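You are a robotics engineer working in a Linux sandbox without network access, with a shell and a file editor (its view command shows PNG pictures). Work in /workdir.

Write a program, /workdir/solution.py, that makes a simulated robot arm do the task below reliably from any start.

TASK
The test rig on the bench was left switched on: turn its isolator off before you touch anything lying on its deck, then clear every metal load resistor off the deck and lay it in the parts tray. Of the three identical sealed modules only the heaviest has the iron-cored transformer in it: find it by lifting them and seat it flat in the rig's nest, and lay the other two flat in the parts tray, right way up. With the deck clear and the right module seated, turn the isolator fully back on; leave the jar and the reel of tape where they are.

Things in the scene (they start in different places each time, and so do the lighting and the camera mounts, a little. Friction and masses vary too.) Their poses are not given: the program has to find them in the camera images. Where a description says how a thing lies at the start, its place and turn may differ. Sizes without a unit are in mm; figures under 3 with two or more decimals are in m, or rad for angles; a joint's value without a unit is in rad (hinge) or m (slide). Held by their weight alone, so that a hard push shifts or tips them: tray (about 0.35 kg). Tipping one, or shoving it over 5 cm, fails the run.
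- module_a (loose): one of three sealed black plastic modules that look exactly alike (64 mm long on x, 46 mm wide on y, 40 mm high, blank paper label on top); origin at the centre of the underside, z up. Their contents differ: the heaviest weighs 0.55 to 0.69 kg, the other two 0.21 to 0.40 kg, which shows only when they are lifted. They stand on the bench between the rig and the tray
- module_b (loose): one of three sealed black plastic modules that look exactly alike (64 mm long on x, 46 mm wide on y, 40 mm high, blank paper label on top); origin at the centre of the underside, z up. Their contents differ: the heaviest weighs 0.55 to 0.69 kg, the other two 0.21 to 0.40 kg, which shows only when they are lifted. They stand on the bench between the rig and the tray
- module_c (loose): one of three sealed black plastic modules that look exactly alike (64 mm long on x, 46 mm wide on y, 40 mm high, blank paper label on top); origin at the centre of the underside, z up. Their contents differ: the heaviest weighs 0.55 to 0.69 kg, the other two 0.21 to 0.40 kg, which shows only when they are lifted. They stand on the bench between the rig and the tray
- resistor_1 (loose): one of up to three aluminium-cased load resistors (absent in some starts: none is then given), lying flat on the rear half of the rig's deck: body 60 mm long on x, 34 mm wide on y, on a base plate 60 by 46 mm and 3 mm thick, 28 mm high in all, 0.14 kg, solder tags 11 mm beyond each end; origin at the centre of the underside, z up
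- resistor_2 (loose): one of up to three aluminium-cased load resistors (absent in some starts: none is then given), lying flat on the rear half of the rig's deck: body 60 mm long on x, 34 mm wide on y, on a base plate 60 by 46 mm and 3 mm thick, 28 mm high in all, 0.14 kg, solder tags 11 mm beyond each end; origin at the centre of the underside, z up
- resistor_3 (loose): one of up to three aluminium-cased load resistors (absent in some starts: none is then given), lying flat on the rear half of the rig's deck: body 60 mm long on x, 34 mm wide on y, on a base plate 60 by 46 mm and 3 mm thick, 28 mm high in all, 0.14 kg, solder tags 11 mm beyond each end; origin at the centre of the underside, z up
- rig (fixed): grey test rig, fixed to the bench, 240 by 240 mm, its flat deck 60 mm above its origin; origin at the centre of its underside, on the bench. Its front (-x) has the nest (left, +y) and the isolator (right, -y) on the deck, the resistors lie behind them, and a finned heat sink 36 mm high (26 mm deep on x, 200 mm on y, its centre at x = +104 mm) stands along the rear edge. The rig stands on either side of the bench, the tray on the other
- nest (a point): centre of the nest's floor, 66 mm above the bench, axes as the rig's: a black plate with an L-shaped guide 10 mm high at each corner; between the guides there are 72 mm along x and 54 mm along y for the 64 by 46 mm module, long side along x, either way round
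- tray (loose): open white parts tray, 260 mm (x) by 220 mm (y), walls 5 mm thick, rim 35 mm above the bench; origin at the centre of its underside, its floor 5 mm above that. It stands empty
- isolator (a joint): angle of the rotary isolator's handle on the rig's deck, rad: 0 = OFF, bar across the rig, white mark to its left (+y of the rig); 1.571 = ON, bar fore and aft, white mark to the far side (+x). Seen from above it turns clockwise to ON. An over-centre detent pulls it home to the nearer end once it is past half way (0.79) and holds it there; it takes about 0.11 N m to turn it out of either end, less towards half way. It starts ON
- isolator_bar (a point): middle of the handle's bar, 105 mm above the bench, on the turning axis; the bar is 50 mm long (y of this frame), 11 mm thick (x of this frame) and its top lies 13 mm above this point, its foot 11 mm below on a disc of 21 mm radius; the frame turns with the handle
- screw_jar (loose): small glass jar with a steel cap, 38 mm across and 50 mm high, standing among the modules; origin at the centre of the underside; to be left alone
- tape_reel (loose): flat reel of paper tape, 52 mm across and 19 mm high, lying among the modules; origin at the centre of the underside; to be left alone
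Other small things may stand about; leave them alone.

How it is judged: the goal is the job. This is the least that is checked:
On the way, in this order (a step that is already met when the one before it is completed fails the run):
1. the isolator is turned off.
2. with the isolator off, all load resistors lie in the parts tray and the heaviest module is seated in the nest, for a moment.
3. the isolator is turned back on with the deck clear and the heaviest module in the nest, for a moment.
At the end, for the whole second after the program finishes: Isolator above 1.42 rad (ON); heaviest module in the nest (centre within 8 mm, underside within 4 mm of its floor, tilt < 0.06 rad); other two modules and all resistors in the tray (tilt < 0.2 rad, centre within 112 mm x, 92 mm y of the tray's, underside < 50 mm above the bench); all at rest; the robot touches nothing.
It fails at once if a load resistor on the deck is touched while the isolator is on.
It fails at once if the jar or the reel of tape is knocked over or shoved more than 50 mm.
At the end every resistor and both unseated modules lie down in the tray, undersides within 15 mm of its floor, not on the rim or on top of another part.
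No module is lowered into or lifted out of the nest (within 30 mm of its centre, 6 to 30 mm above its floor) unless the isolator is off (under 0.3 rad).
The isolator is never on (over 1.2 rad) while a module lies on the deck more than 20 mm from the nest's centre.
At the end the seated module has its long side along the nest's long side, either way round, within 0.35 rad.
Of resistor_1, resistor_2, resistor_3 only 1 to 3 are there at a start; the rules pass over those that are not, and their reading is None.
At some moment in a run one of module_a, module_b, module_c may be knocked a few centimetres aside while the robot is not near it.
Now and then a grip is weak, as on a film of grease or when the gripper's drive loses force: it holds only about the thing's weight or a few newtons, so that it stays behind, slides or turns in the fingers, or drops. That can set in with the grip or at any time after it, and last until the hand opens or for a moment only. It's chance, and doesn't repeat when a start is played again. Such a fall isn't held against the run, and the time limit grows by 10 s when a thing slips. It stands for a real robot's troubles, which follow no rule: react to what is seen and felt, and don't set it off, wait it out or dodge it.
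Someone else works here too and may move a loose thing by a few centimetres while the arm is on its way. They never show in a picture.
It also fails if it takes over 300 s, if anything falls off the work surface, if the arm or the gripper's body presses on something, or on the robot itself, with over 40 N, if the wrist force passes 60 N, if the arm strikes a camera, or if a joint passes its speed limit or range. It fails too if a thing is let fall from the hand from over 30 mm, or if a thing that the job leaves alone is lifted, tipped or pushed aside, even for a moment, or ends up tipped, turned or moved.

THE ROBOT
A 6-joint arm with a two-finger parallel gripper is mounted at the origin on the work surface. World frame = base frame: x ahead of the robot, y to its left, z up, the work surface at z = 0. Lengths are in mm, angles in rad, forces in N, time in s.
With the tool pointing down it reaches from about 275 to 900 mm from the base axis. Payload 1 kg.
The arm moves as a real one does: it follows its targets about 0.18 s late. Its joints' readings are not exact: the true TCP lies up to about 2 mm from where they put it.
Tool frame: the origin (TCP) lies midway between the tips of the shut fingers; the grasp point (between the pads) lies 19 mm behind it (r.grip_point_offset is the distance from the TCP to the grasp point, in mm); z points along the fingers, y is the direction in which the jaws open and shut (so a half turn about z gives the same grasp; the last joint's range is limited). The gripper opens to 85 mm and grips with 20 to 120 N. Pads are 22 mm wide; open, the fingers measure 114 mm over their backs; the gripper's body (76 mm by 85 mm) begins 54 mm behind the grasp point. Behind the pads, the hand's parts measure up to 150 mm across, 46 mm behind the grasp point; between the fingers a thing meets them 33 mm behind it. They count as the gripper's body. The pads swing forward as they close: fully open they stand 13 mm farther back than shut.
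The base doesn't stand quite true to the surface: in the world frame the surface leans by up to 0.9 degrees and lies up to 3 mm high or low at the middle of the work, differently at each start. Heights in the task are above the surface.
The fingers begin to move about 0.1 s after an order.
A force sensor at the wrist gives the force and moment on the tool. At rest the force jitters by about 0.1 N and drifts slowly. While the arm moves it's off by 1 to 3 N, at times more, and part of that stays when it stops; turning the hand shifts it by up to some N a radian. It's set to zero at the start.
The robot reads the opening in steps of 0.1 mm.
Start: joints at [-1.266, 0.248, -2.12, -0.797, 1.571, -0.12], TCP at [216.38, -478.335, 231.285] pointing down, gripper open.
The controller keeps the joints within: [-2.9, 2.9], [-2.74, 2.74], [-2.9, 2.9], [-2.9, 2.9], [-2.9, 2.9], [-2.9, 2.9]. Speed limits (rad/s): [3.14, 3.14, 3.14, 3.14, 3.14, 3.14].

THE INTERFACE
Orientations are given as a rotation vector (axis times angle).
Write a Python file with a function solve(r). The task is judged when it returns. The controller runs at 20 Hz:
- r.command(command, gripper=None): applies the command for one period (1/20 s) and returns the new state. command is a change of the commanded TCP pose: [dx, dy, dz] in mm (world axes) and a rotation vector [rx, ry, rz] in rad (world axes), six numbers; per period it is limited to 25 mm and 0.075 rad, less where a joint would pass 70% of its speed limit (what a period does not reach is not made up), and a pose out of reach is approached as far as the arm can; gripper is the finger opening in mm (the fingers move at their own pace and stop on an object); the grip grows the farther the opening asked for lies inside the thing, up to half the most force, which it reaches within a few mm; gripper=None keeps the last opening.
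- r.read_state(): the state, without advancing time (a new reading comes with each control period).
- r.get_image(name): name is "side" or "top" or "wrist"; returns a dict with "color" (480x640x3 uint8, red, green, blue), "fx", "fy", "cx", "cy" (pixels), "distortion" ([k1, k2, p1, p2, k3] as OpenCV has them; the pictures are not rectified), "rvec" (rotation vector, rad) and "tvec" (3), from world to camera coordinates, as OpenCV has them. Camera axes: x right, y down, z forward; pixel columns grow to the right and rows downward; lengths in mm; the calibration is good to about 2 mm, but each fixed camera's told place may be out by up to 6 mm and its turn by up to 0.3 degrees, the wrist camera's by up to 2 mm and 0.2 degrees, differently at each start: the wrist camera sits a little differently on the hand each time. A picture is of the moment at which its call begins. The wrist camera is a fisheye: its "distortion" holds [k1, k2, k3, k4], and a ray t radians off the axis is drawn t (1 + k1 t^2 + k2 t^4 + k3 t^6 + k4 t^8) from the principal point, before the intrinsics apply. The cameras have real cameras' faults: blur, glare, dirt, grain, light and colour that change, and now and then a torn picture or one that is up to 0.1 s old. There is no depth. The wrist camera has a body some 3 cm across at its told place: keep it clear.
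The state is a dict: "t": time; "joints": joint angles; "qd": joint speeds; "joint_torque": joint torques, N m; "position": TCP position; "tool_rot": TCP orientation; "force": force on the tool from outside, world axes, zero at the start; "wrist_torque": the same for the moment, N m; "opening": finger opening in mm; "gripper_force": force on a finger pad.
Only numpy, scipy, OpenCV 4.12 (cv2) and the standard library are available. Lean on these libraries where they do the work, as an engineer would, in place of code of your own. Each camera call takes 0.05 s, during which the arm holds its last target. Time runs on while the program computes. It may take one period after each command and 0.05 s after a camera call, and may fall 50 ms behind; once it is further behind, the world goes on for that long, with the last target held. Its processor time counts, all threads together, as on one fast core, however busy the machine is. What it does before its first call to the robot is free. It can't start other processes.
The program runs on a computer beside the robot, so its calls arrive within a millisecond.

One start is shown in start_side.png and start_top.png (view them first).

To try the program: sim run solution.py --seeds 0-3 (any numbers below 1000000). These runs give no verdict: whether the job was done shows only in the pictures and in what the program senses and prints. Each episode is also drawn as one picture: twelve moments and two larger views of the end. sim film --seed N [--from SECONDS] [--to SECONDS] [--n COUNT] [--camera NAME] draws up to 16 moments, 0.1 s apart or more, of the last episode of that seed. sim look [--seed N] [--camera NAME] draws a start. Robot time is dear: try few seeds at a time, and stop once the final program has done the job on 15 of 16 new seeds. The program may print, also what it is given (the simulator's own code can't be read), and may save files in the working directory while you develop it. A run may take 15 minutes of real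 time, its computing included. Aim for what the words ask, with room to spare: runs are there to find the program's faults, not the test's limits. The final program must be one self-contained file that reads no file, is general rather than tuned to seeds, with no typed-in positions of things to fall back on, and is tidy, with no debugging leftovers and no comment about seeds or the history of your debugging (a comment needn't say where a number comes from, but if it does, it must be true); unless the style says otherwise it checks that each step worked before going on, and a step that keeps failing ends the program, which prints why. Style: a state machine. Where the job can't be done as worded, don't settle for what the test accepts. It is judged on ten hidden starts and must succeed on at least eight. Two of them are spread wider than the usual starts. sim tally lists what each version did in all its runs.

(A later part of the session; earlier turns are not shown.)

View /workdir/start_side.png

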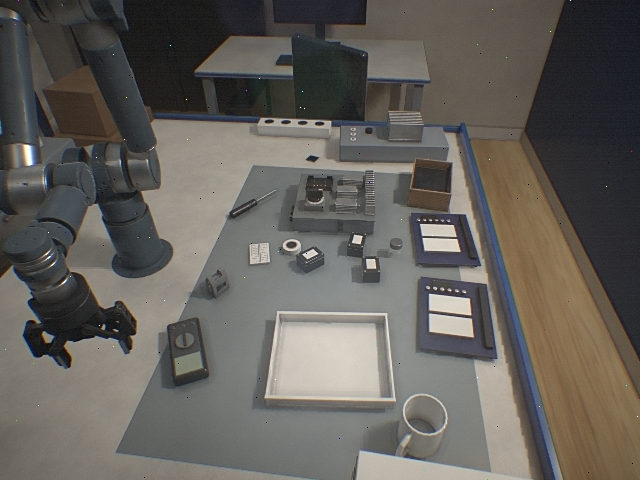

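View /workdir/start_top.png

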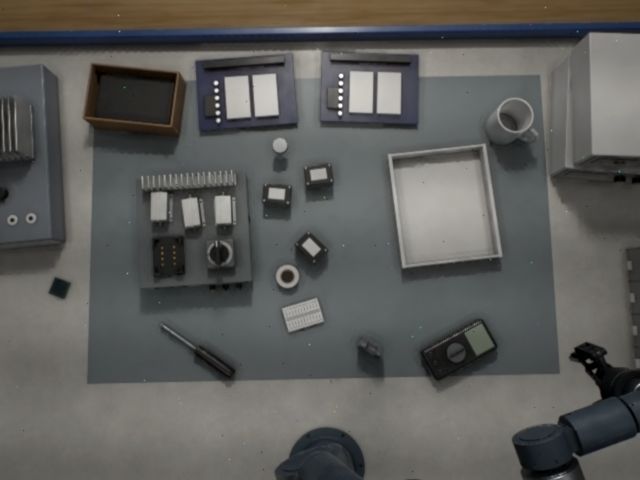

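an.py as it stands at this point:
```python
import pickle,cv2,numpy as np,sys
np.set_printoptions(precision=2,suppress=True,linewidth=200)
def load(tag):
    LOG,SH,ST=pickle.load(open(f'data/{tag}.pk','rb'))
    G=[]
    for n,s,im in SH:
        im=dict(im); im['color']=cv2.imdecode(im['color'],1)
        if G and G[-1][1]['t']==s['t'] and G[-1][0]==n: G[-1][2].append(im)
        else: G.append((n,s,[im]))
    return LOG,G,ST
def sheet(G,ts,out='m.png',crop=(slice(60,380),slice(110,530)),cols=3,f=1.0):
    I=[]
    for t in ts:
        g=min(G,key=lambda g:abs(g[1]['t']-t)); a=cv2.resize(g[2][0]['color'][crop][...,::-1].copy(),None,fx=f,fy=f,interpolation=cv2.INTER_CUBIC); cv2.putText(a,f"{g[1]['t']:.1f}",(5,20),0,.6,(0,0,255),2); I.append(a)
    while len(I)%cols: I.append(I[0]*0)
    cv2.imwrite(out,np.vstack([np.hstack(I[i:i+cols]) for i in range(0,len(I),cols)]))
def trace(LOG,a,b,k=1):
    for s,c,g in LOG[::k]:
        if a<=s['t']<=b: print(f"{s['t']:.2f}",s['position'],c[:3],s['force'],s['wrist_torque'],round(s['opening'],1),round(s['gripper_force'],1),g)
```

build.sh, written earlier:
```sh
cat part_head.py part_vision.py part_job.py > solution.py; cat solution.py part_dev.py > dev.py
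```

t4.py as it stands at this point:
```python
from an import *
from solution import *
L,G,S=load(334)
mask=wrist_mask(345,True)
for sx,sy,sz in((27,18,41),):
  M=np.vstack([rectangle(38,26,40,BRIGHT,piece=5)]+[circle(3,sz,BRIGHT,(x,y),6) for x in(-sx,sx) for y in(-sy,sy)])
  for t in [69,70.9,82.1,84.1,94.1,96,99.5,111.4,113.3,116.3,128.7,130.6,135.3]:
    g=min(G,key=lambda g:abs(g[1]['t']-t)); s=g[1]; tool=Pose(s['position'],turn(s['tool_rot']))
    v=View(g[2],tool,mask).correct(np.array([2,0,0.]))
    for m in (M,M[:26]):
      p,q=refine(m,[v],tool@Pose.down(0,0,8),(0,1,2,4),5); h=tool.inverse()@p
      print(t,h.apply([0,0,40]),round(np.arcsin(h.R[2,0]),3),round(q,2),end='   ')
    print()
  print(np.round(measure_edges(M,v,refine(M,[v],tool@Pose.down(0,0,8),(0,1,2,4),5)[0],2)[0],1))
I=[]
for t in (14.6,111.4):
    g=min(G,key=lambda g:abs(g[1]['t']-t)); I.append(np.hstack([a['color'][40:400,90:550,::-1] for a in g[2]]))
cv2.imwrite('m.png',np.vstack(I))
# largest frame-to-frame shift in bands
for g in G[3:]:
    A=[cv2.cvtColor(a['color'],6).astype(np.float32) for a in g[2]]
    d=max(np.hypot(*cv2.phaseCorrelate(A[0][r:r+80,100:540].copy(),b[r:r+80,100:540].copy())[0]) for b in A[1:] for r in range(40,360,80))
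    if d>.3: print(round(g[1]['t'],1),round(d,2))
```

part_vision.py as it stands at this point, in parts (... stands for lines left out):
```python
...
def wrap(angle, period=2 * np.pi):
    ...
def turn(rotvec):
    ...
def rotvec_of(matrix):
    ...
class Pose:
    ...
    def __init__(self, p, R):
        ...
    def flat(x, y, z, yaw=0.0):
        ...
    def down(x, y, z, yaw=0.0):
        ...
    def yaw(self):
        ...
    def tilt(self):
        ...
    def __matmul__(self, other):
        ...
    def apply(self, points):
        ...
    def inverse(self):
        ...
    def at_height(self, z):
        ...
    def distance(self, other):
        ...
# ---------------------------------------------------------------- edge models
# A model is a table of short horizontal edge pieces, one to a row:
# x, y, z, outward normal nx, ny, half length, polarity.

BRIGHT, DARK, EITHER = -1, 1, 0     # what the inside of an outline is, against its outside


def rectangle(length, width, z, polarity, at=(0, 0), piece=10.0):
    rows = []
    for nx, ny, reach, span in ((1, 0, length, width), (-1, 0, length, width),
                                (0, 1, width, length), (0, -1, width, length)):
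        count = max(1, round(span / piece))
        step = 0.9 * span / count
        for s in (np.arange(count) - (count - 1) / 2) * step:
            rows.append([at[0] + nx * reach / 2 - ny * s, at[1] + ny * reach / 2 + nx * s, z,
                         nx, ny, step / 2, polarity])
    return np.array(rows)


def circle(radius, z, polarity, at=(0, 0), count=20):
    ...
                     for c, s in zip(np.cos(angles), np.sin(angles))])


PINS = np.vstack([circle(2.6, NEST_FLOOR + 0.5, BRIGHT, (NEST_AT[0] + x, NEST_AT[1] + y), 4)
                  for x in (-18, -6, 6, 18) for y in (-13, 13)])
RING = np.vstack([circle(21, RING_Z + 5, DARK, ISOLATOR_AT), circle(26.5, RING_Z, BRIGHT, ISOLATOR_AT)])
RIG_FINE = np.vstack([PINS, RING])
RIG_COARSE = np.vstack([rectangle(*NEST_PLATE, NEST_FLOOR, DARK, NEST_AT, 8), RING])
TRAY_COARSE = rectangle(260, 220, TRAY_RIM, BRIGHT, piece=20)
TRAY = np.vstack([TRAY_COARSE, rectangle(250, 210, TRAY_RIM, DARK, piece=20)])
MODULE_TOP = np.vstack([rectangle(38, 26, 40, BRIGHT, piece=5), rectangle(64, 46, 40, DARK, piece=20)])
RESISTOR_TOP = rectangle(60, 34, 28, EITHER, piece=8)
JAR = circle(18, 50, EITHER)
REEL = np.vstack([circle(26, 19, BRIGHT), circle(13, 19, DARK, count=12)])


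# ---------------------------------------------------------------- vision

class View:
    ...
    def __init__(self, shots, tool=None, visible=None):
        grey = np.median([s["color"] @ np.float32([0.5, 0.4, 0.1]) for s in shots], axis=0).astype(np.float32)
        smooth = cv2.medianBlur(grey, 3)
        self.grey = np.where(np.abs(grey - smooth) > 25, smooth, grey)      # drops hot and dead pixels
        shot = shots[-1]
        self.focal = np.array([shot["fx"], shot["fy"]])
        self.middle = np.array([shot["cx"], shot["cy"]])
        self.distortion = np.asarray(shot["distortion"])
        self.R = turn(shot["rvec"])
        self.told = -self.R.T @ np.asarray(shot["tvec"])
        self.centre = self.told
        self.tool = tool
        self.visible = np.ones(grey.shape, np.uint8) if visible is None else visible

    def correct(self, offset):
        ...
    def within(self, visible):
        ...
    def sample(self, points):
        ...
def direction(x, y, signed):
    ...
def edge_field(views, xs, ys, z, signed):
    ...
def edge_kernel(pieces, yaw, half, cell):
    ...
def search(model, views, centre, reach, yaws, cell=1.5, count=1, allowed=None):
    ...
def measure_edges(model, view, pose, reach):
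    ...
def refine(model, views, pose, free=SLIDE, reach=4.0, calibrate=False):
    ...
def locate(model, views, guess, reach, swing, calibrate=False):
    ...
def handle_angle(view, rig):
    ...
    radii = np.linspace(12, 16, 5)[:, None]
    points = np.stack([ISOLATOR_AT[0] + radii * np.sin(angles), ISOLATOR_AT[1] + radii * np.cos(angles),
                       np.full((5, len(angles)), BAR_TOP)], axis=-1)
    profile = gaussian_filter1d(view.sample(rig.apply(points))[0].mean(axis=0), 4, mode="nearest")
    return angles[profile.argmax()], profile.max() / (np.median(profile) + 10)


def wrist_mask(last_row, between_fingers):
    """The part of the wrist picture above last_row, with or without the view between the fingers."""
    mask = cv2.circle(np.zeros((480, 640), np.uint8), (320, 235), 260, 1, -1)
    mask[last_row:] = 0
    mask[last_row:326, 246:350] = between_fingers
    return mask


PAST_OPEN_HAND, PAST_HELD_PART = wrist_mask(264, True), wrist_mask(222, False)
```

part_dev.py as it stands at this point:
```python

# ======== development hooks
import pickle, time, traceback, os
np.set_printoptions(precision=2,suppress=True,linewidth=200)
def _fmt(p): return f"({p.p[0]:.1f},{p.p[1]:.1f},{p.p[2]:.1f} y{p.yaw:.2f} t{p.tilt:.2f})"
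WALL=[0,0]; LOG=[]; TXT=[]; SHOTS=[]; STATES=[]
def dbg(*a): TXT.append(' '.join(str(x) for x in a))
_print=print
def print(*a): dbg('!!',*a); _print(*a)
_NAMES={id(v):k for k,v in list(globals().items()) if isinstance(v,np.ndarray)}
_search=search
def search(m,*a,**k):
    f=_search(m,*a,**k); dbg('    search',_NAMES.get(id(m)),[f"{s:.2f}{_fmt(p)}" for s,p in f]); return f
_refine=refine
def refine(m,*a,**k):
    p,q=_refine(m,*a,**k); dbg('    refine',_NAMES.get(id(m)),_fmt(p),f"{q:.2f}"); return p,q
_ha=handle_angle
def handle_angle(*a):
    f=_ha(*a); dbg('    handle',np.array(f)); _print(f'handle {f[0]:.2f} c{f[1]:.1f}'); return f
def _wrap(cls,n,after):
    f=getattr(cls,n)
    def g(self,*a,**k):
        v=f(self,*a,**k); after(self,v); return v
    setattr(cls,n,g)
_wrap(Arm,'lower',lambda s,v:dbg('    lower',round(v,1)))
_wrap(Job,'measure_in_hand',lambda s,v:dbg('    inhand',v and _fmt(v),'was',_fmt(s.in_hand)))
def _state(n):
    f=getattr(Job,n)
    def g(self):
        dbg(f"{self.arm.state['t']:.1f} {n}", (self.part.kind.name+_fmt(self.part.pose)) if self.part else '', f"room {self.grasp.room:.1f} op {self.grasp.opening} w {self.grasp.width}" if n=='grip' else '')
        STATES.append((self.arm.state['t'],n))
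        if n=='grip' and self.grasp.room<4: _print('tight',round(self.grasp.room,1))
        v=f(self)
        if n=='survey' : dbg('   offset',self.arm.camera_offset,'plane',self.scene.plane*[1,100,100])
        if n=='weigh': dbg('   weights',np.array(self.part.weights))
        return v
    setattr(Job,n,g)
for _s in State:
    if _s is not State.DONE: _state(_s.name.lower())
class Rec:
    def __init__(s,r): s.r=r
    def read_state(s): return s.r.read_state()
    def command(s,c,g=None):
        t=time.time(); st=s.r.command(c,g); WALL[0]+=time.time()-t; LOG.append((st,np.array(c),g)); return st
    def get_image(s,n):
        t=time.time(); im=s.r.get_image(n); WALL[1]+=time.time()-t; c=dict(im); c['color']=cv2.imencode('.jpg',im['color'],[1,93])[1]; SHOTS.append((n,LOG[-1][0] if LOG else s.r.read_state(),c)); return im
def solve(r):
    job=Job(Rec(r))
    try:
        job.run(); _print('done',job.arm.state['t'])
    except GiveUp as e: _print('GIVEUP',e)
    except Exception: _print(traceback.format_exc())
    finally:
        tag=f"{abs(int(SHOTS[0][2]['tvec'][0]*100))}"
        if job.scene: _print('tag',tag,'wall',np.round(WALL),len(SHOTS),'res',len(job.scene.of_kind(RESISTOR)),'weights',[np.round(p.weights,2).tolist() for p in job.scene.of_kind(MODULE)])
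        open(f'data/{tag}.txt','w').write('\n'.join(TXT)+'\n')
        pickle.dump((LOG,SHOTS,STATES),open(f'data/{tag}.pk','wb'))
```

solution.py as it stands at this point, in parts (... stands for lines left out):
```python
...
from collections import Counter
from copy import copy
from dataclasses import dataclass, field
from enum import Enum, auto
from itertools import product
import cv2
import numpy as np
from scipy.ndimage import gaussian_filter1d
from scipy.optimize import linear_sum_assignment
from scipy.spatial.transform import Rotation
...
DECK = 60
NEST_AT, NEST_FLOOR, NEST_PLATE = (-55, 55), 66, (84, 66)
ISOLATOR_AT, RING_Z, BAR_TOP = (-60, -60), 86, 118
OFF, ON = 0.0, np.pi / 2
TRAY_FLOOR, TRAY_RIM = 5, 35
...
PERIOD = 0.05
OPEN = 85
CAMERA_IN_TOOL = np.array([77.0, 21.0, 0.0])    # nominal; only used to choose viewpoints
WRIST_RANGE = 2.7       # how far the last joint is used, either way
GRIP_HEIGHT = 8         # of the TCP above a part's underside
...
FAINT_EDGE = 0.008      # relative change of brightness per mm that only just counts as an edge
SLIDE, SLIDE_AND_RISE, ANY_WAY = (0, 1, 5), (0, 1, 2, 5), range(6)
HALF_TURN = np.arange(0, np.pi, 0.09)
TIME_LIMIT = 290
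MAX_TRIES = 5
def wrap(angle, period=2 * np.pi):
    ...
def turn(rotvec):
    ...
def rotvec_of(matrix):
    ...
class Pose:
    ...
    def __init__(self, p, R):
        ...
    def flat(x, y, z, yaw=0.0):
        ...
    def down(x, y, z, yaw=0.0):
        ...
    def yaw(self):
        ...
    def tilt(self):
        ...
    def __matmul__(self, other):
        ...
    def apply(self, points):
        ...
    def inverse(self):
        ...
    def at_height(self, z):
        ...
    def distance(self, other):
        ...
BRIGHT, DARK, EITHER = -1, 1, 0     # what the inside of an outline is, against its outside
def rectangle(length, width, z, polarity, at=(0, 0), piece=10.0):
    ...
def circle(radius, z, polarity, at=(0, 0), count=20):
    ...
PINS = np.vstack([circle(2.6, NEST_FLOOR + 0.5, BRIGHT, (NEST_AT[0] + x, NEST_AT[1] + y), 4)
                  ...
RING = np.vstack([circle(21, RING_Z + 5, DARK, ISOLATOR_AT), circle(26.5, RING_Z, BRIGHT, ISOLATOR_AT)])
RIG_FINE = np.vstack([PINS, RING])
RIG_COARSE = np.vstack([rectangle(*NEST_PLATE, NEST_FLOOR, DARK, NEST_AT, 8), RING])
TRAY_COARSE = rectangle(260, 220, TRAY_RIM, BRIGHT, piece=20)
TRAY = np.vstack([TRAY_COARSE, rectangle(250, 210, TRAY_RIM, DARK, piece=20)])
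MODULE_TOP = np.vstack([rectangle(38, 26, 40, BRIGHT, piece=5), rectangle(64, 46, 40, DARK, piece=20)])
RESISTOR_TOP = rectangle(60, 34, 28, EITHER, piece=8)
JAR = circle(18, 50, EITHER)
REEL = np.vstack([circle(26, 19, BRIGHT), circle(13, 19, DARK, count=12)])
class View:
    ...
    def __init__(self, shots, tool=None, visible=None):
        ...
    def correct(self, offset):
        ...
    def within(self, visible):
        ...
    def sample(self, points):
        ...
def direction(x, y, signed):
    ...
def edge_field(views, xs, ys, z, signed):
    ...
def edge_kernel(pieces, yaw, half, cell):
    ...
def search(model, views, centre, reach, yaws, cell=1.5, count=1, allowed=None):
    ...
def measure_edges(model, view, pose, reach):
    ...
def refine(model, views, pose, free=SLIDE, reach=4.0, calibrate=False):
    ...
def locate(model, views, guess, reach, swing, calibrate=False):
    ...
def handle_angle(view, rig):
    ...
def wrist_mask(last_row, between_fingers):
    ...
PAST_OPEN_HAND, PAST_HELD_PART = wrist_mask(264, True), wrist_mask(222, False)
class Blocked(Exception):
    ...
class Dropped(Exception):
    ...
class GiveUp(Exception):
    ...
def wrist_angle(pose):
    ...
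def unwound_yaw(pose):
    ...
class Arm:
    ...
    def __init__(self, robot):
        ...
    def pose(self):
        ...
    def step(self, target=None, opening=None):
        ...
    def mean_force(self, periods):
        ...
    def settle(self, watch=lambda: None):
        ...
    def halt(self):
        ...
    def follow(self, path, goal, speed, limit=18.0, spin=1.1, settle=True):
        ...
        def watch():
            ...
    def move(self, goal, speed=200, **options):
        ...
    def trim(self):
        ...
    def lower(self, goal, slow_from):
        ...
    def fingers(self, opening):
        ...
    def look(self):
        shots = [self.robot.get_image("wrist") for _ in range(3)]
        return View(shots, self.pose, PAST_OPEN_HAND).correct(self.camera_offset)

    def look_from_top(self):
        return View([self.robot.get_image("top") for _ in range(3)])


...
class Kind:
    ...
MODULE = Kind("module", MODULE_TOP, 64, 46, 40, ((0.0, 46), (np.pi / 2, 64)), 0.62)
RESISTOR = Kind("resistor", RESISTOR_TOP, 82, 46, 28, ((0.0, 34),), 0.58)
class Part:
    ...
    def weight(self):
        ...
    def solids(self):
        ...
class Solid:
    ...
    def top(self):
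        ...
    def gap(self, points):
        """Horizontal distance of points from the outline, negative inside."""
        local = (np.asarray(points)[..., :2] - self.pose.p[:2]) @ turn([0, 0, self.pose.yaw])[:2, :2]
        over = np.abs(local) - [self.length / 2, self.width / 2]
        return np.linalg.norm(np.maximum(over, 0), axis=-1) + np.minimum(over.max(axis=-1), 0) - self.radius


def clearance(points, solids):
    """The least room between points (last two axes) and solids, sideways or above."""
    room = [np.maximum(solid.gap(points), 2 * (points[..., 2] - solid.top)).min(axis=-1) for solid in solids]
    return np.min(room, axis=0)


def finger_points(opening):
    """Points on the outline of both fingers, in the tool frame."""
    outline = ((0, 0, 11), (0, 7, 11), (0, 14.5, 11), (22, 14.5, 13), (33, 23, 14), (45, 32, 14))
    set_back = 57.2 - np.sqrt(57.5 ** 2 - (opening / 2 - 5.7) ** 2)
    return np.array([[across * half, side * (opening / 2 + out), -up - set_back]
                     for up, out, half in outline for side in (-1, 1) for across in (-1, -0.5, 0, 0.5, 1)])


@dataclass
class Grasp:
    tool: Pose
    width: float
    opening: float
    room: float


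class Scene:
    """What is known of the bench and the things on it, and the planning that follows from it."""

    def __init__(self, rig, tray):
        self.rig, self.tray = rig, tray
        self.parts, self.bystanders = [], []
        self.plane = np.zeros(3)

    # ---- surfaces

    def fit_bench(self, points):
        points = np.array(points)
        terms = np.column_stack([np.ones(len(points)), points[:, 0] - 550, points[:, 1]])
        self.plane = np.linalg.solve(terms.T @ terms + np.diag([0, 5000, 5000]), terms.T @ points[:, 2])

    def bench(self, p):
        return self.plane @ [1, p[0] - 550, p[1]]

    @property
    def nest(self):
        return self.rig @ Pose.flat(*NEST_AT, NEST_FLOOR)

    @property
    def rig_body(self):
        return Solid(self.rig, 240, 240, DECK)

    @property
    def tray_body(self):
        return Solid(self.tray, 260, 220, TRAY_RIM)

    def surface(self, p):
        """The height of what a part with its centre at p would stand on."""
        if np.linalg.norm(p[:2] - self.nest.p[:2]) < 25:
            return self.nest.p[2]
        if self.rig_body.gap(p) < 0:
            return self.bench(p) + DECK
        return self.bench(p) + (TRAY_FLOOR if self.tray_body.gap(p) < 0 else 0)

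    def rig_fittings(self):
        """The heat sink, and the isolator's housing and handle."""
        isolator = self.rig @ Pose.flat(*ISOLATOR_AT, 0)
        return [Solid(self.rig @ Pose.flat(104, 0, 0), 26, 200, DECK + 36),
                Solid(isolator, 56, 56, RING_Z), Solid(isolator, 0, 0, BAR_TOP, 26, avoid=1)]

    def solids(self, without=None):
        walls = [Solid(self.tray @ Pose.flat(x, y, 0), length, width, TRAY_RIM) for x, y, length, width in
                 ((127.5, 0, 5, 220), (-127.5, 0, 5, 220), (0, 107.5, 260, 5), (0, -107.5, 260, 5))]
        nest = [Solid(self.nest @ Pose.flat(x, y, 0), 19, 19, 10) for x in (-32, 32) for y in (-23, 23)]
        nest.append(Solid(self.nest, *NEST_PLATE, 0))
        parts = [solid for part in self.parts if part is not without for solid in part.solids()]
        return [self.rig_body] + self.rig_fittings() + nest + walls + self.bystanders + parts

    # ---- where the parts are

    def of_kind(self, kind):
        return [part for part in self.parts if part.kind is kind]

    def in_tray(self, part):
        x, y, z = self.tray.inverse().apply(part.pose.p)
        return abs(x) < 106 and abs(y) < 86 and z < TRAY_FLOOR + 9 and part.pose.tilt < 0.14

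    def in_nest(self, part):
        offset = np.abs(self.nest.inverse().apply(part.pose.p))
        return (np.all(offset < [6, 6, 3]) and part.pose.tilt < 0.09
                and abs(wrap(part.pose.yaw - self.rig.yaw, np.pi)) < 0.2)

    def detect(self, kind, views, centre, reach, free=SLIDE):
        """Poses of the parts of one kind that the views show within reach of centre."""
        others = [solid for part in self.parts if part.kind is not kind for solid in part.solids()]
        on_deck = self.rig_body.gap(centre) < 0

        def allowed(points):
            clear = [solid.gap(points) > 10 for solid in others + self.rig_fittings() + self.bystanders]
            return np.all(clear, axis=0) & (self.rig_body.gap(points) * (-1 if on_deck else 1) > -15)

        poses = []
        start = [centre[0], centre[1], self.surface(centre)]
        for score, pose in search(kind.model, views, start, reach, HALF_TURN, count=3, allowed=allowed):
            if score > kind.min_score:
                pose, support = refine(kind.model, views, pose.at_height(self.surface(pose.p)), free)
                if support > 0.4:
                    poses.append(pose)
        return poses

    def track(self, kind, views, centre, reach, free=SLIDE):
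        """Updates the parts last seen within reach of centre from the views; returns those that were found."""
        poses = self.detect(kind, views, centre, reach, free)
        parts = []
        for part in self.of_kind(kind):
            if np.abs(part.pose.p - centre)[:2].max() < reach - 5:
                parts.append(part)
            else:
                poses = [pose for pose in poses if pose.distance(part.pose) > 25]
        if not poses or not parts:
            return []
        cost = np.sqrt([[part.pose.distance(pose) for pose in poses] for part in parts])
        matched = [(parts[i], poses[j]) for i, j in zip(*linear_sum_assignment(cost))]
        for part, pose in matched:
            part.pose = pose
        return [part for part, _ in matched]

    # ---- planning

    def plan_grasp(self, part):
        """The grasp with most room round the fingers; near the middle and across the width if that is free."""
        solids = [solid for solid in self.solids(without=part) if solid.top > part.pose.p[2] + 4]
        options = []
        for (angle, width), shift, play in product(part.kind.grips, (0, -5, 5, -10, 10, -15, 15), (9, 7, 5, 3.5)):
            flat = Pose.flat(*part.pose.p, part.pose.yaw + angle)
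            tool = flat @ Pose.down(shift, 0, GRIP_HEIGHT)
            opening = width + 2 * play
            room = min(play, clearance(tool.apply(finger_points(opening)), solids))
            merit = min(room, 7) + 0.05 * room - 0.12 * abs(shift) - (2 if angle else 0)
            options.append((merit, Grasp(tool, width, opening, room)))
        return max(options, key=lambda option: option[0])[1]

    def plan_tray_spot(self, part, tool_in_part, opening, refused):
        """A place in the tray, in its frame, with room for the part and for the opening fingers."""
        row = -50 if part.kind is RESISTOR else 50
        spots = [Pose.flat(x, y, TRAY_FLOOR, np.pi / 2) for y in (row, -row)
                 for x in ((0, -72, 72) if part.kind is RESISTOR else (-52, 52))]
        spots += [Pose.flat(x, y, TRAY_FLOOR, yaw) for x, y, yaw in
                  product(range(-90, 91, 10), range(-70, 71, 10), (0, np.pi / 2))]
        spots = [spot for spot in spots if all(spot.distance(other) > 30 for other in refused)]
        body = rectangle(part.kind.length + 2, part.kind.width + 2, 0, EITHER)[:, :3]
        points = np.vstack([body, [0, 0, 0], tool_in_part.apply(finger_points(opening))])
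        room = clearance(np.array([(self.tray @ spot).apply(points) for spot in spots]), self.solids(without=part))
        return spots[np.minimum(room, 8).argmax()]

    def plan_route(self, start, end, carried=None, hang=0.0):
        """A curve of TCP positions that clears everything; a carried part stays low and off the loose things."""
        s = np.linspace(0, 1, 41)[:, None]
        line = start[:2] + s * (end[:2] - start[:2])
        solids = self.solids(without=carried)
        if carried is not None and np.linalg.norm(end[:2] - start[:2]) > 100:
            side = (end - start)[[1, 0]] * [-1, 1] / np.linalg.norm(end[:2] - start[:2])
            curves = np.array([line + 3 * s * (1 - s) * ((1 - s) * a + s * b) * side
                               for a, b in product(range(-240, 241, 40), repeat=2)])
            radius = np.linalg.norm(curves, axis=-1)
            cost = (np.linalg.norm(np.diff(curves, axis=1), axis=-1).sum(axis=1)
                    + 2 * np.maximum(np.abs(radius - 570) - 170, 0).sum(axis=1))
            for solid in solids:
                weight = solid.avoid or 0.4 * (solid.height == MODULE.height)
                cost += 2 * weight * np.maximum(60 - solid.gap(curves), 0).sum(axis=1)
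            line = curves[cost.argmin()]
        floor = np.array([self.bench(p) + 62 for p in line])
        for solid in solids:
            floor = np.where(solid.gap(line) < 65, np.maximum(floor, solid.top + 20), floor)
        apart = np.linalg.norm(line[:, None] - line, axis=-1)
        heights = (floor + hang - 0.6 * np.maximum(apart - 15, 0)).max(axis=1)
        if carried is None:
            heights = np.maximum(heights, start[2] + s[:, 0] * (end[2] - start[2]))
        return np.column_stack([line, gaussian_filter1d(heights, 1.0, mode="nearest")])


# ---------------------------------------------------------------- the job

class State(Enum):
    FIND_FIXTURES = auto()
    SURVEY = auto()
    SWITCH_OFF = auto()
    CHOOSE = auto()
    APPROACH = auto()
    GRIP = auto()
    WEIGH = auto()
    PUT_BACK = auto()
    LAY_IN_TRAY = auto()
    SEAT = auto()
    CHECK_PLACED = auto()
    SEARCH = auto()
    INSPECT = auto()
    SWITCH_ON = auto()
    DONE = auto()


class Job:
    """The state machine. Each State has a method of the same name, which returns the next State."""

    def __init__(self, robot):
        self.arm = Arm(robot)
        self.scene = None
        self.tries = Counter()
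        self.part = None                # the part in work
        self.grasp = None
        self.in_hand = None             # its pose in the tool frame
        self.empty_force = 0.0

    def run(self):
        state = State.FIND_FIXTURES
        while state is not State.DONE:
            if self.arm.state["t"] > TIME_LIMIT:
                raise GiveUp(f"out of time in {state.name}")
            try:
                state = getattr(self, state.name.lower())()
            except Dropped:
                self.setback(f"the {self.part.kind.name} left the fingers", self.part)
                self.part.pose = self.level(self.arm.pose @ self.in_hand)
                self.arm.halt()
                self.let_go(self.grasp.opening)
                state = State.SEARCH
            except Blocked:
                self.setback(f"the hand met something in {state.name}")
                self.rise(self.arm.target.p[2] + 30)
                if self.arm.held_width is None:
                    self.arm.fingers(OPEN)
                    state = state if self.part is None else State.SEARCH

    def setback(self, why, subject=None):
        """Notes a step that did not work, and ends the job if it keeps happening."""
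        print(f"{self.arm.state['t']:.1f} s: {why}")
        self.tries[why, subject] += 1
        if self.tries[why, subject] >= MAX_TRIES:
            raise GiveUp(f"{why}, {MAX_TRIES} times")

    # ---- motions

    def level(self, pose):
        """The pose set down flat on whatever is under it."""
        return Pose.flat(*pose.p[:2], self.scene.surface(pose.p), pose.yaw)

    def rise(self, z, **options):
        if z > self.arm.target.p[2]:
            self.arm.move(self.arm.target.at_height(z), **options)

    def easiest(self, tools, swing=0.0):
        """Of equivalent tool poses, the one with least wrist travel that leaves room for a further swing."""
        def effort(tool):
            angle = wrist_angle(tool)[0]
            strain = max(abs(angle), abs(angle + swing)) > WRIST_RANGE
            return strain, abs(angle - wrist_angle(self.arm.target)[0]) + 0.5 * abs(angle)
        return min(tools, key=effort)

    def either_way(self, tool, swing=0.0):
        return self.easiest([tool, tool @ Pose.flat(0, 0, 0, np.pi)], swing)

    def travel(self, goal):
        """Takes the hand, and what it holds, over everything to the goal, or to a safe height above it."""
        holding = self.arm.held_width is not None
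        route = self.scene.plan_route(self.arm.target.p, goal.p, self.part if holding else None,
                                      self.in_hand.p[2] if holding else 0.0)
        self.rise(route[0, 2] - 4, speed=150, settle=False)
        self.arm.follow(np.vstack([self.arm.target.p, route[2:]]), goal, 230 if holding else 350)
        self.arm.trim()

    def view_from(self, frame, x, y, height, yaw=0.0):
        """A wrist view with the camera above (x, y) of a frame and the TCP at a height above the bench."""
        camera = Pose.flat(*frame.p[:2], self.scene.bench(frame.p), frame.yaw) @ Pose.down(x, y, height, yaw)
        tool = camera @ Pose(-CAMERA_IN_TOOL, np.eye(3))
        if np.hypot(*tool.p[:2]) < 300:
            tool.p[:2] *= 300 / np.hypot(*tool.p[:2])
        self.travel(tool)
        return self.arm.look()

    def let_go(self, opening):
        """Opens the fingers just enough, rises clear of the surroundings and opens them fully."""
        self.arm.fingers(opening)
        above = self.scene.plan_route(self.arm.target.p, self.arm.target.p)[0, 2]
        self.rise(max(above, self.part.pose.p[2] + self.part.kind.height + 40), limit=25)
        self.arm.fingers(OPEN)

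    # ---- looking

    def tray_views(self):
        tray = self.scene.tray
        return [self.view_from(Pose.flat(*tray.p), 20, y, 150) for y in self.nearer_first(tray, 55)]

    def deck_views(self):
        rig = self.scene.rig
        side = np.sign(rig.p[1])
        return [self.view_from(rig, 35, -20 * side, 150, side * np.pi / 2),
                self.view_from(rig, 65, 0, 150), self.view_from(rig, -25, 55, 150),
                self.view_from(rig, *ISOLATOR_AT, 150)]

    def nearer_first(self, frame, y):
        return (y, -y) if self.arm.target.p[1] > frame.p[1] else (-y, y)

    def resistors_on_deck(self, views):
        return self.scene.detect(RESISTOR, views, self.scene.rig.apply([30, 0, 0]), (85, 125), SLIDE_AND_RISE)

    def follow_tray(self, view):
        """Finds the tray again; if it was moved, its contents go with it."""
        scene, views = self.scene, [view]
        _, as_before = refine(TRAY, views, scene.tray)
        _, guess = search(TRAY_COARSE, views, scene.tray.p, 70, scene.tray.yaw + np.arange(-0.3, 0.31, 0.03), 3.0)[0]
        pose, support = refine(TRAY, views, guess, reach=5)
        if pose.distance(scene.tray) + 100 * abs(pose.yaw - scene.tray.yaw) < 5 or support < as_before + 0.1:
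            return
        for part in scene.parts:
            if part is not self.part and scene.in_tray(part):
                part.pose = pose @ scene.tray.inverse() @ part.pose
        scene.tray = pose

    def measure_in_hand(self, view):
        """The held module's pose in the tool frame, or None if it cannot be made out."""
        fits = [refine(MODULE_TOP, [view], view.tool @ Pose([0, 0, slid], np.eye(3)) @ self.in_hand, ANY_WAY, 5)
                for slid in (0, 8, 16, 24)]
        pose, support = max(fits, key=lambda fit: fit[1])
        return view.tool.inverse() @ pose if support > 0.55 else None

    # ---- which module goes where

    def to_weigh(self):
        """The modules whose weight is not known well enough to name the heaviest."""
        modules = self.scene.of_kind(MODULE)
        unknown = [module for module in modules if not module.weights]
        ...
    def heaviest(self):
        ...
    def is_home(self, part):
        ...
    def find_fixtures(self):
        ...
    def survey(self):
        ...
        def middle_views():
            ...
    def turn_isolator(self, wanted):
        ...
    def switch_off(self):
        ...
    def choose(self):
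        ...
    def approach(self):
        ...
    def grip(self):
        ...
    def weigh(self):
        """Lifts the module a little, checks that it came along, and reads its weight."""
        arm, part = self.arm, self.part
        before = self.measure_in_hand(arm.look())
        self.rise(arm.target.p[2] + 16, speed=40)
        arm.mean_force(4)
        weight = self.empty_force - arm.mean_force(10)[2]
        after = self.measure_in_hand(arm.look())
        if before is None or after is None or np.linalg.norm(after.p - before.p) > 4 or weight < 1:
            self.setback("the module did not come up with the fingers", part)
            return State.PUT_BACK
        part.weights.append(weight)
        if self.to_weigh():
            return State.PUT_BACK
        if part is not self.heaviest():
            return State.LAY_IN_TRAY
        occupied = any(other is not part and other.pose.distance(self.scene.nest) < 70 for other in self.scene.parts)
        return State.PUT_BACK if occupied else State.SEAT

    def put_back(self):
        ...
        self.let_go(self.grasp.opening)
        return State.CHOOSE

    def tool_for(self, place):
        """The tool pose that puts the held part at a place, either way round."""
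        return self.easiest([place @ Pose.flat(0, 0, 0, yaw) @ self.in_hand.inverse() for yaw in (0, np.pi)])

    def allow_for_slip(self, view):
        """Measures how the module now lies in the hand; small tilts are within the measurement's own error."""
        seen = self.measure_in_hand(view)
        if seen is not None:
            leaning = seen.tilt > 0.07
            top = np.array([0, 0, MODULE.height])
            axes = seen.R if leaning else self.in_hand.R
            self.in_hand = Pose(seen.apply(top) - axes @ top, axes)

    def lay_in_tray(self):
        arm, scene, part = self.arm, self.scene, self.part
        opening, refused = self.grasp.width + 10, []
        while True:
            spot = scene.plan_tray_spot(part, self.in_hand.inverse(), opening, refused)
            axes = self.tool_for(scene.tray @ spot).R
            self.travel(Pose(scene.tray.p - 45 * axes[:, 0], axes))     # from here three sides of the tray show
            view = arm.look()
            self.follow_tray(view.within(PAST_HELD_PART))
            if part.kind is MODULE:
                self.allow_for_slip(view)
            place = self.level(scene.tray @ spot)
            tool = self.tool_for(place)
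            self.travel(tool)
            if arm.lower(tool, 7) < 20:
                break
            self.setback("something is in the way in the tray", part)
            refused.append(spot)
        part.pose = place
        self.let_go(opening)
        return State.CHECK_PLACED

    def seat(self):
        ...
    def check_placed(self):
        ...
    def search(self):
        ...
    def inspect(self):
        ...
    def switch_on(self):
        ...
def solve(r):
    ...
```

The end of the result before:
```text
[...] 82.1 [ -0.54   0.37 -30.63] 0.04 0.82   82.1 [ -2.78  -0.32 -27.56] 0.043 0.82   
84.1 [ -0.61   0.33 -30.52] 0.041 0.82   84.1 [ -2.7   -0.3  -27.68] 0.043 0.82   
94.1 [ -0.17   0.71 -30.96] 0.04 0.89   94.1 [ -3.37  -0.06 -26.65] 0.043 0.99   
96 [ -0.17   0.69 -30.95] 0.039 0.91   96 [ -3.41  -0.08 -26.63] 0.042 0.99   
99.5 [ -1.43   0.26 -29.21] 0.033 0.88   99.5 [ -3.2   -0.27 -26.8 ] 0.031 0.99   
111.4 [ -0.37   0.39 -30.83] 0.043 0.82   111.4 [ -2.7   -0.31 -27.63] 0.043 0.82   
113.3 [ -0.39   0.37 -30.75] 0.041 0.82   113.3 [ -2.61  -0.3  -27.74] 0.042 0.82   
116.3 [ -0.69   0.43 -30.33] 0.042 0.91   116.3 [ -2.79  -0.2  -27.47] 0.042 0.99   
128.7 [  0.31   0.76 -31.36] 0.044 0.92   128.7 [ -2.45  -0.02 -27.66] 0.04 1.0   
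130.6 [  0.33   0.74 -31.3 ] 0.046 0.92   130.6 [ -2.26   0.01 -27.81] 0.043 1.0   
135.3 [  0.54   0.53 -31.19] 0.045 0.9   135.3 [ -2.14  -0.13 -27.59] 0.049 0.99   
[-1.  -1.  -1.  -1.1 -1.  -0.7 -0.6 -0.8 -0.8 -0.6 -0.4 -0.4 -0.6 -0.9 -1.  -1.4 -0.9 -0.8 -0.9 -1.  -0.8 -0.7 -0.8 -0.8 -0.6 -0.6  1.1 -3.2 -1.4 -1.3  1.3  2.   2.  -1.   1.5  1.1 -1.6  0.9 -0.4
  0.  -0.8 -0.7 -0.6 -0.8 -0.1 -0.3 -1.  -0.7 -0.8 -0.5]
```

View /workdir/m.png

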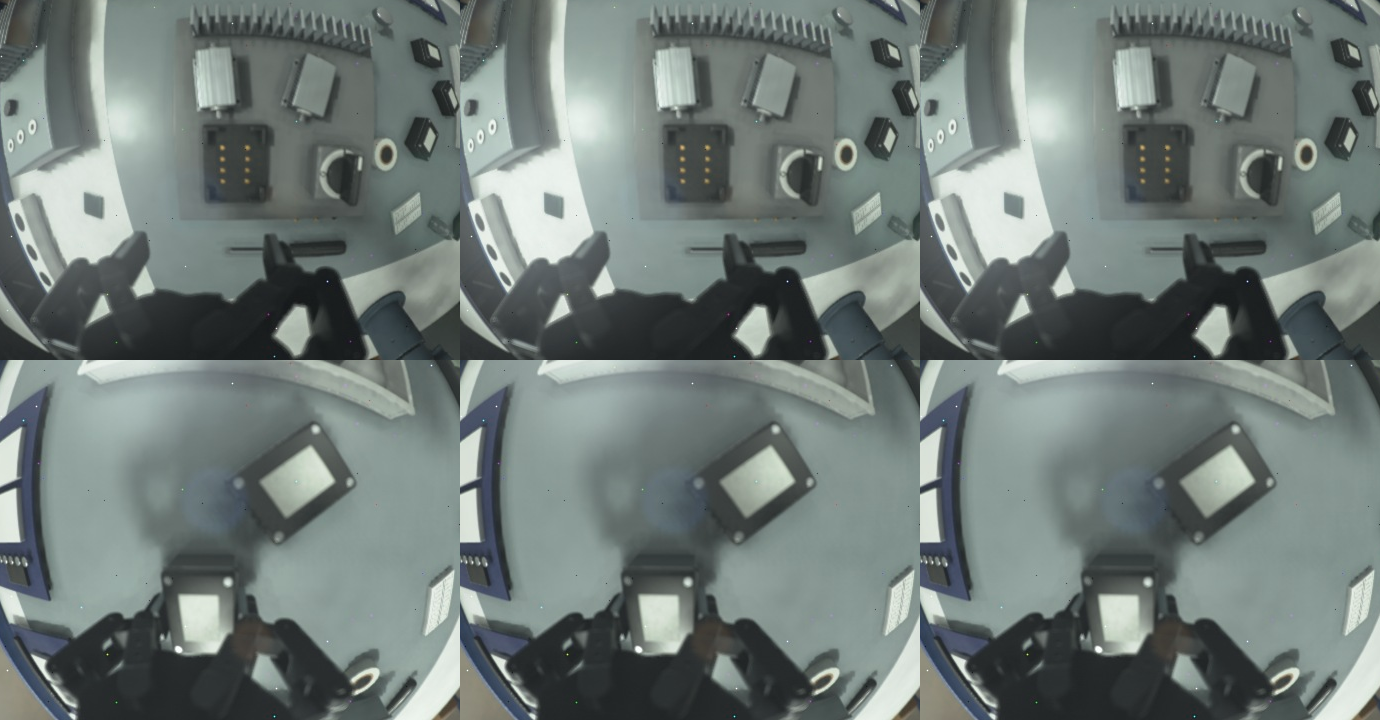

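```bash
cd /workdir; sed -i 's/rectangle(38,26,40,BRIGHT,piece=5)\]+\[circle(3,/rectangle(36,24,40,BRIGHT,piece=5)]+[circle(2.4,/; s/M\[:26\]/M[:24]/' t4.py; python3 t4.py; python3 -c "
from an import *
L,G,S=load(334)
trace(L,19.5,26,3)"
```

```text
69 [  0.69   0.87 -31.83] 0.048 0.92   69 [  1.9    1.15 -33.77] 0.018 1.0   
70.9 [  0.79   0.93 -31.99] 0.049 0.89   70.9 [  2.06   1.19 -33.93] 0.019 1.0   
82.1 [ -0.05   0.46 -31.39] 0.046 0.83   82.1 [  1.06   0.68 -33.08] 0.026 0.84   
84.1 [ -0.1    0.43 -31.3 ] 0.047 0.83   84.1 [  1.14   0.69 -33.19] 0.027 0.84   
94.1 [  0.31   0.85 -31.77] 0.042 0.87   94.1 [  0.72   1.02 -32.51] 0.022 0.99   
96 [  0.26   0.81 -31.69] 0.042 0.91   96 [  0.68   1.   -32.49] 0.021 0.99   
99.5 [ -0.8    0.44 -30.19] 0.033 0.88   99.5 [  0.87   0.81 -32.65] 0.01 0.99   
111.4 [  0.09   0.48 -31.57] 0.049 0.84   111.4 [  1.14   0.69 -33.15] 0.025 0.84   
113.3 [  0.1    0.47 -31.52] 0.046 0.84   113.3 [  1.24   0.72 -33.28] 0.025 0.84   
116.3 [  0.05   0.64 -31.49] 0.042 0.91   116.3 [  1.28   0.9  -33.31] 0.02 0.99   
128.7 [  0.73   0.9  -32.08] 0.047 0.92   128.7 [  1.59   1.05 -33.47] 0.018 1.0   
130.6 [  0.76   0.89 -32.03] 0.049 0.92   130.6 [  1.76   1.08 -33.61] 0.021 1.0   
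135.3 [  1.08   0.69 -32.08] 0.049 0.89   135.3 [  1.83   0.93 -33.35] 0.027 0.99   
[-0.  -0.1 -0.1 -0.2 -0.1  0.1  0.1 -0.1 -0.1  0.1  0.5  0.5  0.2 -0.1 -0.5  0.   0.1  0.1 -0.1  0.1  0.2  0.1  0.2  0.3  2.  -1.7  1.9 -1.2  1.5 -4.  -3.2 -1.2  1.3  1.2 -1.1  1.6 -0.1  0.7 -0.
  0.  -0.1 -0.4  0.4  0.1 -0.5 -0.  -0.   0. ]
19.57 [427.96 236.74 141.8 ] [ 0.    0.   -0.53] [-0.13  1.   -0.22] [ 0.   -0.   -0.02] 36.1 0.0 None
19.73 [427.65 236.53 140.45] [ 0.    0.   -1.88] [-0.17  0.2   0.48] [ 0.01 -0.   -0.  ] 36.1 0.0 None
19.88 [429.21 237.09 137.54] [ 0.    0.   -2.41] [-0.37  1.14  0.33] [ 0.02 -0.01 -0.  ] 36.1 0.0 None
20.02 [428.82 236.91 130.81] [ 0.    0.   -2.41] [-0.32  0.7   0.61] [0.   0.01 0.  ] 36.1 0.0 None
20.18 [428.49 236.77 123.56] [ 0.    0.   -2.41] [ 0.44  0.93 -0.16] [ 0.01  0.   -0.  ] 36.1 0.0 None
20.32 [428.34 236.71 116.36] [ 0.    0.   -1.88] [0.4  0.15 0.44] [ 0.01 -0.01  0.  ] 36.1 0.0 None
20.48 [428.15 236.63 109.96] [ 0.    0.   -0.53] [0.24 1.11 0.14] [0.   0.01 0.01] 36.1 0.0 None
20.62 [428.13 236.62 106.65] [0. 0. 0.] [-0.37  0.99 -0.34] [0.01 0.   0.  ] 36.1 0.0 None
20.77 [428.27 236.68 106.01] [0. 0. 0.] [-0.19  1.   -0.03] [0.01 0.01 0.  ] 36.1 0.0 None
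20.93 [428.25 236.67 105.88] [0. 0. 0.] [-0.05  0.91  0.12] [-0.   -0.01 -0.  ] 36.1 0.0 13
21.07 [428.19 236.65 105.77] [0. 0. 0.] [0.15 0.93 0.09] [0. 0. 0.] 15.2 0.0 13
21.23 [428.17 236.64 105.72] [0. 0. 0.] [-0.32  0.71  0.13] [ 0.01  0.01 -0.01] 13.1 0.0 13
21.38 [428.15 236.63 105.69] [0. 0. 0.] [-0.08  1.14 -0.05] [-0.  0. -0.] 13.1 0.0 None
21.52 [428.14 236.63 105.67] [0. 0. 0.] [ 0.07  0.94 -0.16] [-0.   -0.   -0.02] 13.1 0.0 None
21.68 [428.02 236.18 105.52] [0. 0. 0.] [-1.57 -0.85  1.05] [-0.2   0.14 -0.03] 13.1 0.8 None
21.82 [428.03 236.31 105.55] [0. 0. 0.] [-0.02 -0.71  0.29] [-0.09  0.07 -0.12] 13.1 3.9 None
21.98 [428.01 236.49 105.56] [0. 0. 0.] [-0.03  0.09 -0.05] [ 0.04 -0.03 -0.11] 13.1 3.4 None
22.12 [427.97 236.67 105.58] [0. 0. 0.] [-0.25  1.43  0.09] [ 0.14 -0.08 -0.1 ] 13.1 2.9 None
22.27 [427.91 236.85 105.58] [0. 0. 0.] [-0.85  1.34 -0.15] [ 0.26 -0.08 -0.07] 13.1 2.4 None
22.43 [427.83 237.03 105.57] [0. 0. 0.] [-0.73  2.23 -0.72] [ 0.36 -0.05 -0.03] 13.1 1.9 None
22.57 [427.7  237.18 105.52] [0. 0. 0.] [-0.21  2.41 -1.08] [ 0.44  0.01 -0.03] 13.1 1.1 None
22.73 [427.75 236.78 105.47] [0. 0. 0.] [-1.71  2.45 -0.3 ] [ 0.2   0.08 -0.01] 13.1 0.5 None
22.88 [427.34 236.75 105.34] [0. 0. 0.] [-4.63  1.63  2.12] [0.07 0.62 0.04] 13.1 1.4 None
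23.02 [427.05 236.84 105.28] [0. 0. 0.] [-6.35  0.16  4.36] [-0.01  0.88  0.07] 13.1 2.1 None
23.18 [426.83 236.85 105.23] [0. 0. 0.] [-6.59  0.66  4.89] [-0.04  1.14  0.08] 13.1 2.8 None
23.32 [427.08 236.94 105.3 ] [0. 0. 0.] [-3.97  2.08  2.32] [0.21 0.55 0.02] 13.1 1.4 None
23.48 [427.41 236.52 105.28] [0. 0. 0.] [-1.72  1.82  0.  ] [0.12 0.1  0.01] 13.1 0.3 None
23.62 [427.49 236.43 105.33] [0. 0. 0.] [-1.46  1.42 -0.06] [0.08 0.05 0.02] 13.1 0.2 None
23.77 [427.5  236.44 105.33] [0. 0. 0.] [-1.63  1.82  0.28] [0.12 0.11 0.  ] 13.1 0.3 36
23.93 [427.7  236.07 105.34] [0. 0. 0.] [-1.58  0.72 -0.01] [-0.    0.    0.01] 33.8 0.0 36
24.07 [427.73 236.05 105.34] [0. 0. 0.] [-1.1   0.86  0.08] [-0.   -0.01  0.03] 36.1 0.0 36
24.23 [427.82 236.12 105.39] [0.   0.   1.75] [-1.15  0.86  0.33] [ 0.01 -0.01  0.  ] 36.1 0.0 None
24.38 [427.74 236.12 107.09] [0.   0.   6.09] [-1.36  0.61 -0.86] [ 0.01 -0.   -0.  ] 36.1 0.0 None
24.52 [428.1  236.39 120.11] [0.  0.  4.8] [-1.39 -0.2  -0.03] [ 0.01 -0.01  0.01] 36.1 0.0 None
24.68 [428.94 236.72 136.53] [0.   0.   0.71] [-1.2   0.22 -0.14] [ 0.01 -0.01  0.02] 36.1 0.0 None
24.82 [428.51 236.59 143.77] [0. 0. 0.] [-1.41  1.37  0.05] [0.02 0.   0.01] 36.1 0.0 None
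24.98 [427.99 236.41 144.84] [0. 0. 0.] [-1.17  1.09  0.08] [-0.01  0.01  0.01] 36.1 0.0 None
25.12 [428.01 236.41 145.17] [0. 0. 0.] [-1.03  1.25 -0.11] [ 0.01 -0.    0.  ] 36.1 0.0 85
25.27 [428.09 236.45 145.41] [0. 0. 0.] [-1.24  0.88 -0.01] [ 0.01 -0.01  0.01] 49.3 0.0 85
25.43 [428.15 236.48 145.56] [0. 0. 0.] [-1.29  0.89 -0.2 ] [ 0.   -0.    0.01] 70.9 0.0 85
25.57 [428.21 236.5  145.65] [0. 0. 0.] [-1.2   0.82 -0.06] [0.01 0.   0.01] 84.9 0.0 85
25.73 [428.2  236.5  145.66] [-0.05  0.02  0.01] [-1.3   1.06 -0.12] [0.01 0.01 0.01] 85.1 0.0 None
25.88 [428.21 236.5  145.73] [-1.02  0.41  0.11] [-1.16  0.72 -0.26] [ 0.01 -0.01  0.01] 85.1 0.0 None
```

```bash
cd /workdir; cat > ed.py <<'E'
class F:
    def __init__(s,n): s.n=n; s.s=open(n).read()
    def __enter__(s): return s
    def __call__(s,a,b):
        assert a in s.s,a
        s.s=s.s.replace(a,b)
    def between(s,a,b,new):
        i=s.s.index(a); j=s.s.index(b,i); s.s=s.s[:i]+new+s.s[j:]
    def __exit__(s,t,*a):
        if t is None: open(s.n,'w').write(s.s)
E
python3 - <<'E'
from ed import F
with F('part_vision.py') as r:
    r('''def rectangle(length, width, z, polarity, at=(0, 0), piece=10.0):
    rows = []''','''def rectangle(length, width, z, polarity, count, at=(0, 0)):
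    """count pieces to each side, so that all four sides matter alike."""
    rows = []''')
    r('''        count = max(1, round(span / piece))
''','')
    r("DARK, NEST_AT, 8)","DARK, 9, NEST_AT)"); r("BRIGHT, piece=20)","BRIGHT, 12)"); r("DARK, piece=20)])\nMOD","DARK, 12)])\nMOD")
    r('''MODULE_TOP = np.vstack([rectangle(38, 26, 40, BRIGHT, piece=5), rectangle(64, 46, 40, DARK, piece=20)])
RESISTOR_TOP = rectangle(60, 34, 28, EITHER, piece=8)''','''LABEL = rectangle(36.4, 24.4, 40, BRIGHT, 6)
MODULE_TOP = np.vstack([LABEL, rectangle(64, 46, 40, DARK, 2)])
RESISTOR_TOP = rectangle(60, 34, 28, EITHER, 6)''')
    r("np.median([s[","np.mean([s[")
    r("mask[last_row:326, 246:350] = between_fingers","mask[last_row:last_row_between, 246:350] = 1")
    r('''def wrist_mask(last_row, between_fingers):
    """The part of the wrist picture above last_row, with or without the view between the fingers."""''','''def wrist_mask(last_row, last_row_between):
    """The part of the wrist picture above last_row, and between the fingers above last_row_between."""''')
    r("PAST_OPEN_HAND, PAST_HELD_PART = wrist_mask(264, True), wrist_mask(222, False)","PAST_OPEN_HAND, PAST_HELD_PART, ONTO_HELD_PART = wrist_mask(264, 326), wrist_mask(222, 222), wrist_mask(264, 345)")
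with F('part_job.py') as r:
    r('for _ in range(3)]','for _ in range(2)]')
    r("part.kind.width + 2, 0, EITHER)","part.kind.width + 2, 0, EITHER, 8)")
    r.between('        fits = [refine(MODULE_TOP','    # ---- which module','''        views = [view.within(ONTO_HELD_PART)]
        pitch = 4 if self.grasp.width == MODULE.width else 3    # the pads let it turn about this axis only
        fits = [refine(LABEL, views, view.tool @ Pose([0, 0, slid], np.eye(3)) @ self.in_hand, (0, 1, 2, pitch), 5)
                for slid in (0, 8, 16, 24)]
        pose, support = max(fits, key=lambda fit: fit[1])
        return view.tool.inverse() @ pose if support > 0.6 else None

''')
    r.between('    def allow_for_slip','    def lay_in_tray','''    def allow_for_slip(self, view):
        """Takes over the module's measured pose in the hand if it has slid or leans."""
        seen = self.measure_in_hand(view)
        if seen is not None and (seen.tilt > 0.08 or label_shift(seen, self.in_hand) > 4):
            self.in_hand = seen

''')
    r("np.linalg.norm(after.p - before.p) > 4","label_shift(before, after) > 4")
    r('''def clearance(''','''def label_shift(first, second):
    """How far apart the labels of two module poses are."""
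    label = [0, 0, MODULE.height]
    return np.linalg.norm(first.apply(label) - second.apply(label))


def clearance(''')
with F('part_dev.py') as r:
    r("    p,q=_refine(m,*a,**k); dbg(","    p,q=_refine(m,*a,**k)\n    if m is not LABEL: dbg(")
    r("""f"{q:.2f}"); return p,q""","""f"{q:.2f}")\n    return p,q""")
E
sh build.sh; time sim run dev.py --seeds 0,1,3
```

```text
seed 0: ran (217.04 s, 3.54 s of it while the program computed)
  peaks (forces smoothed over 0.04 s; joint_speed as a share of its limit): {'wrist_N': 9.2, 'joint_speed': 0.38}; upsets: ['module_a knocked at 53.8 s']
  printed:
    handle 1.60 c2.5
    handle -0.02 c2.6
    86.3 s: the module is not where it was
    149.7 s: looking for the module
    166.1 s: looking for the module
    182.6 s: looking for the module
    199.1 s: looking for the module
    215.5 s: looking for the module
    GIVEUP looking for the module, 5 times
    tag 1465 wall [687. 295.] 162 res 2 weights [[2.5], [6.44, 6.44], [3.49, 3.59]]
seed 1: ran (203.83 s, 2.73 s of it while the program computed)
  peaks (forces smoothed over 0.04 s; joint_speed as a share of its limit): {'wrist_N': 8.24, 'joint_speed': 0.4}; upsets: ['module_b knocked at 44.2 s']
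  printed:
    handle 1.58 c2.3
    handle -0.02 c2.4
    66.2 s: the resistor is not where it was
    70.9 s: the fingers did not close on the resistor
    73.2 s: looking for the resistor
    97.2 s: the module is not where it was
    handle -0.02 c2.4
    handle 1.56 c2.4
    done 202.4333
    tag 3634 wall [680. 201.] 110 res 3 weights [[2.32, 2.39], [6.26, 6.3], [3.83]]
seed 3: ran (180.39 s, 2.69 s of it while the program computed)
  peaks (forces smoothed over 0.04 s; joint_speed as a share of its limit): {'wrist_N': 10.59, 'joint_speed': 0.37}; upsets: ['tray was moved 25 mm at 13.0 s', 'module_c knocked at 36.8 s']
  printed:
    handle 1.58 c2.8
    handle -0.08 c2.6
    66.5 s: looking for the module
    handle -0.08 c2.5
    handle 1.58 c2.8
    done 178.9917
    tag 2588 wall [591. 172.] 100 res 2 weights [[3.62], [2.72, 2.67], [6.86, 6.75]]
seed 0 drawn, picture: /workdir/pics/film_10_0.png
seed 1 drawn, picture: /workdir/pics/film_10_1.png
seed 3 drawn, picture: /workdir/pics/film_10_3.png
3 run

real	17m17.859s
user	0m0.096s
sys	0m0.043s
```

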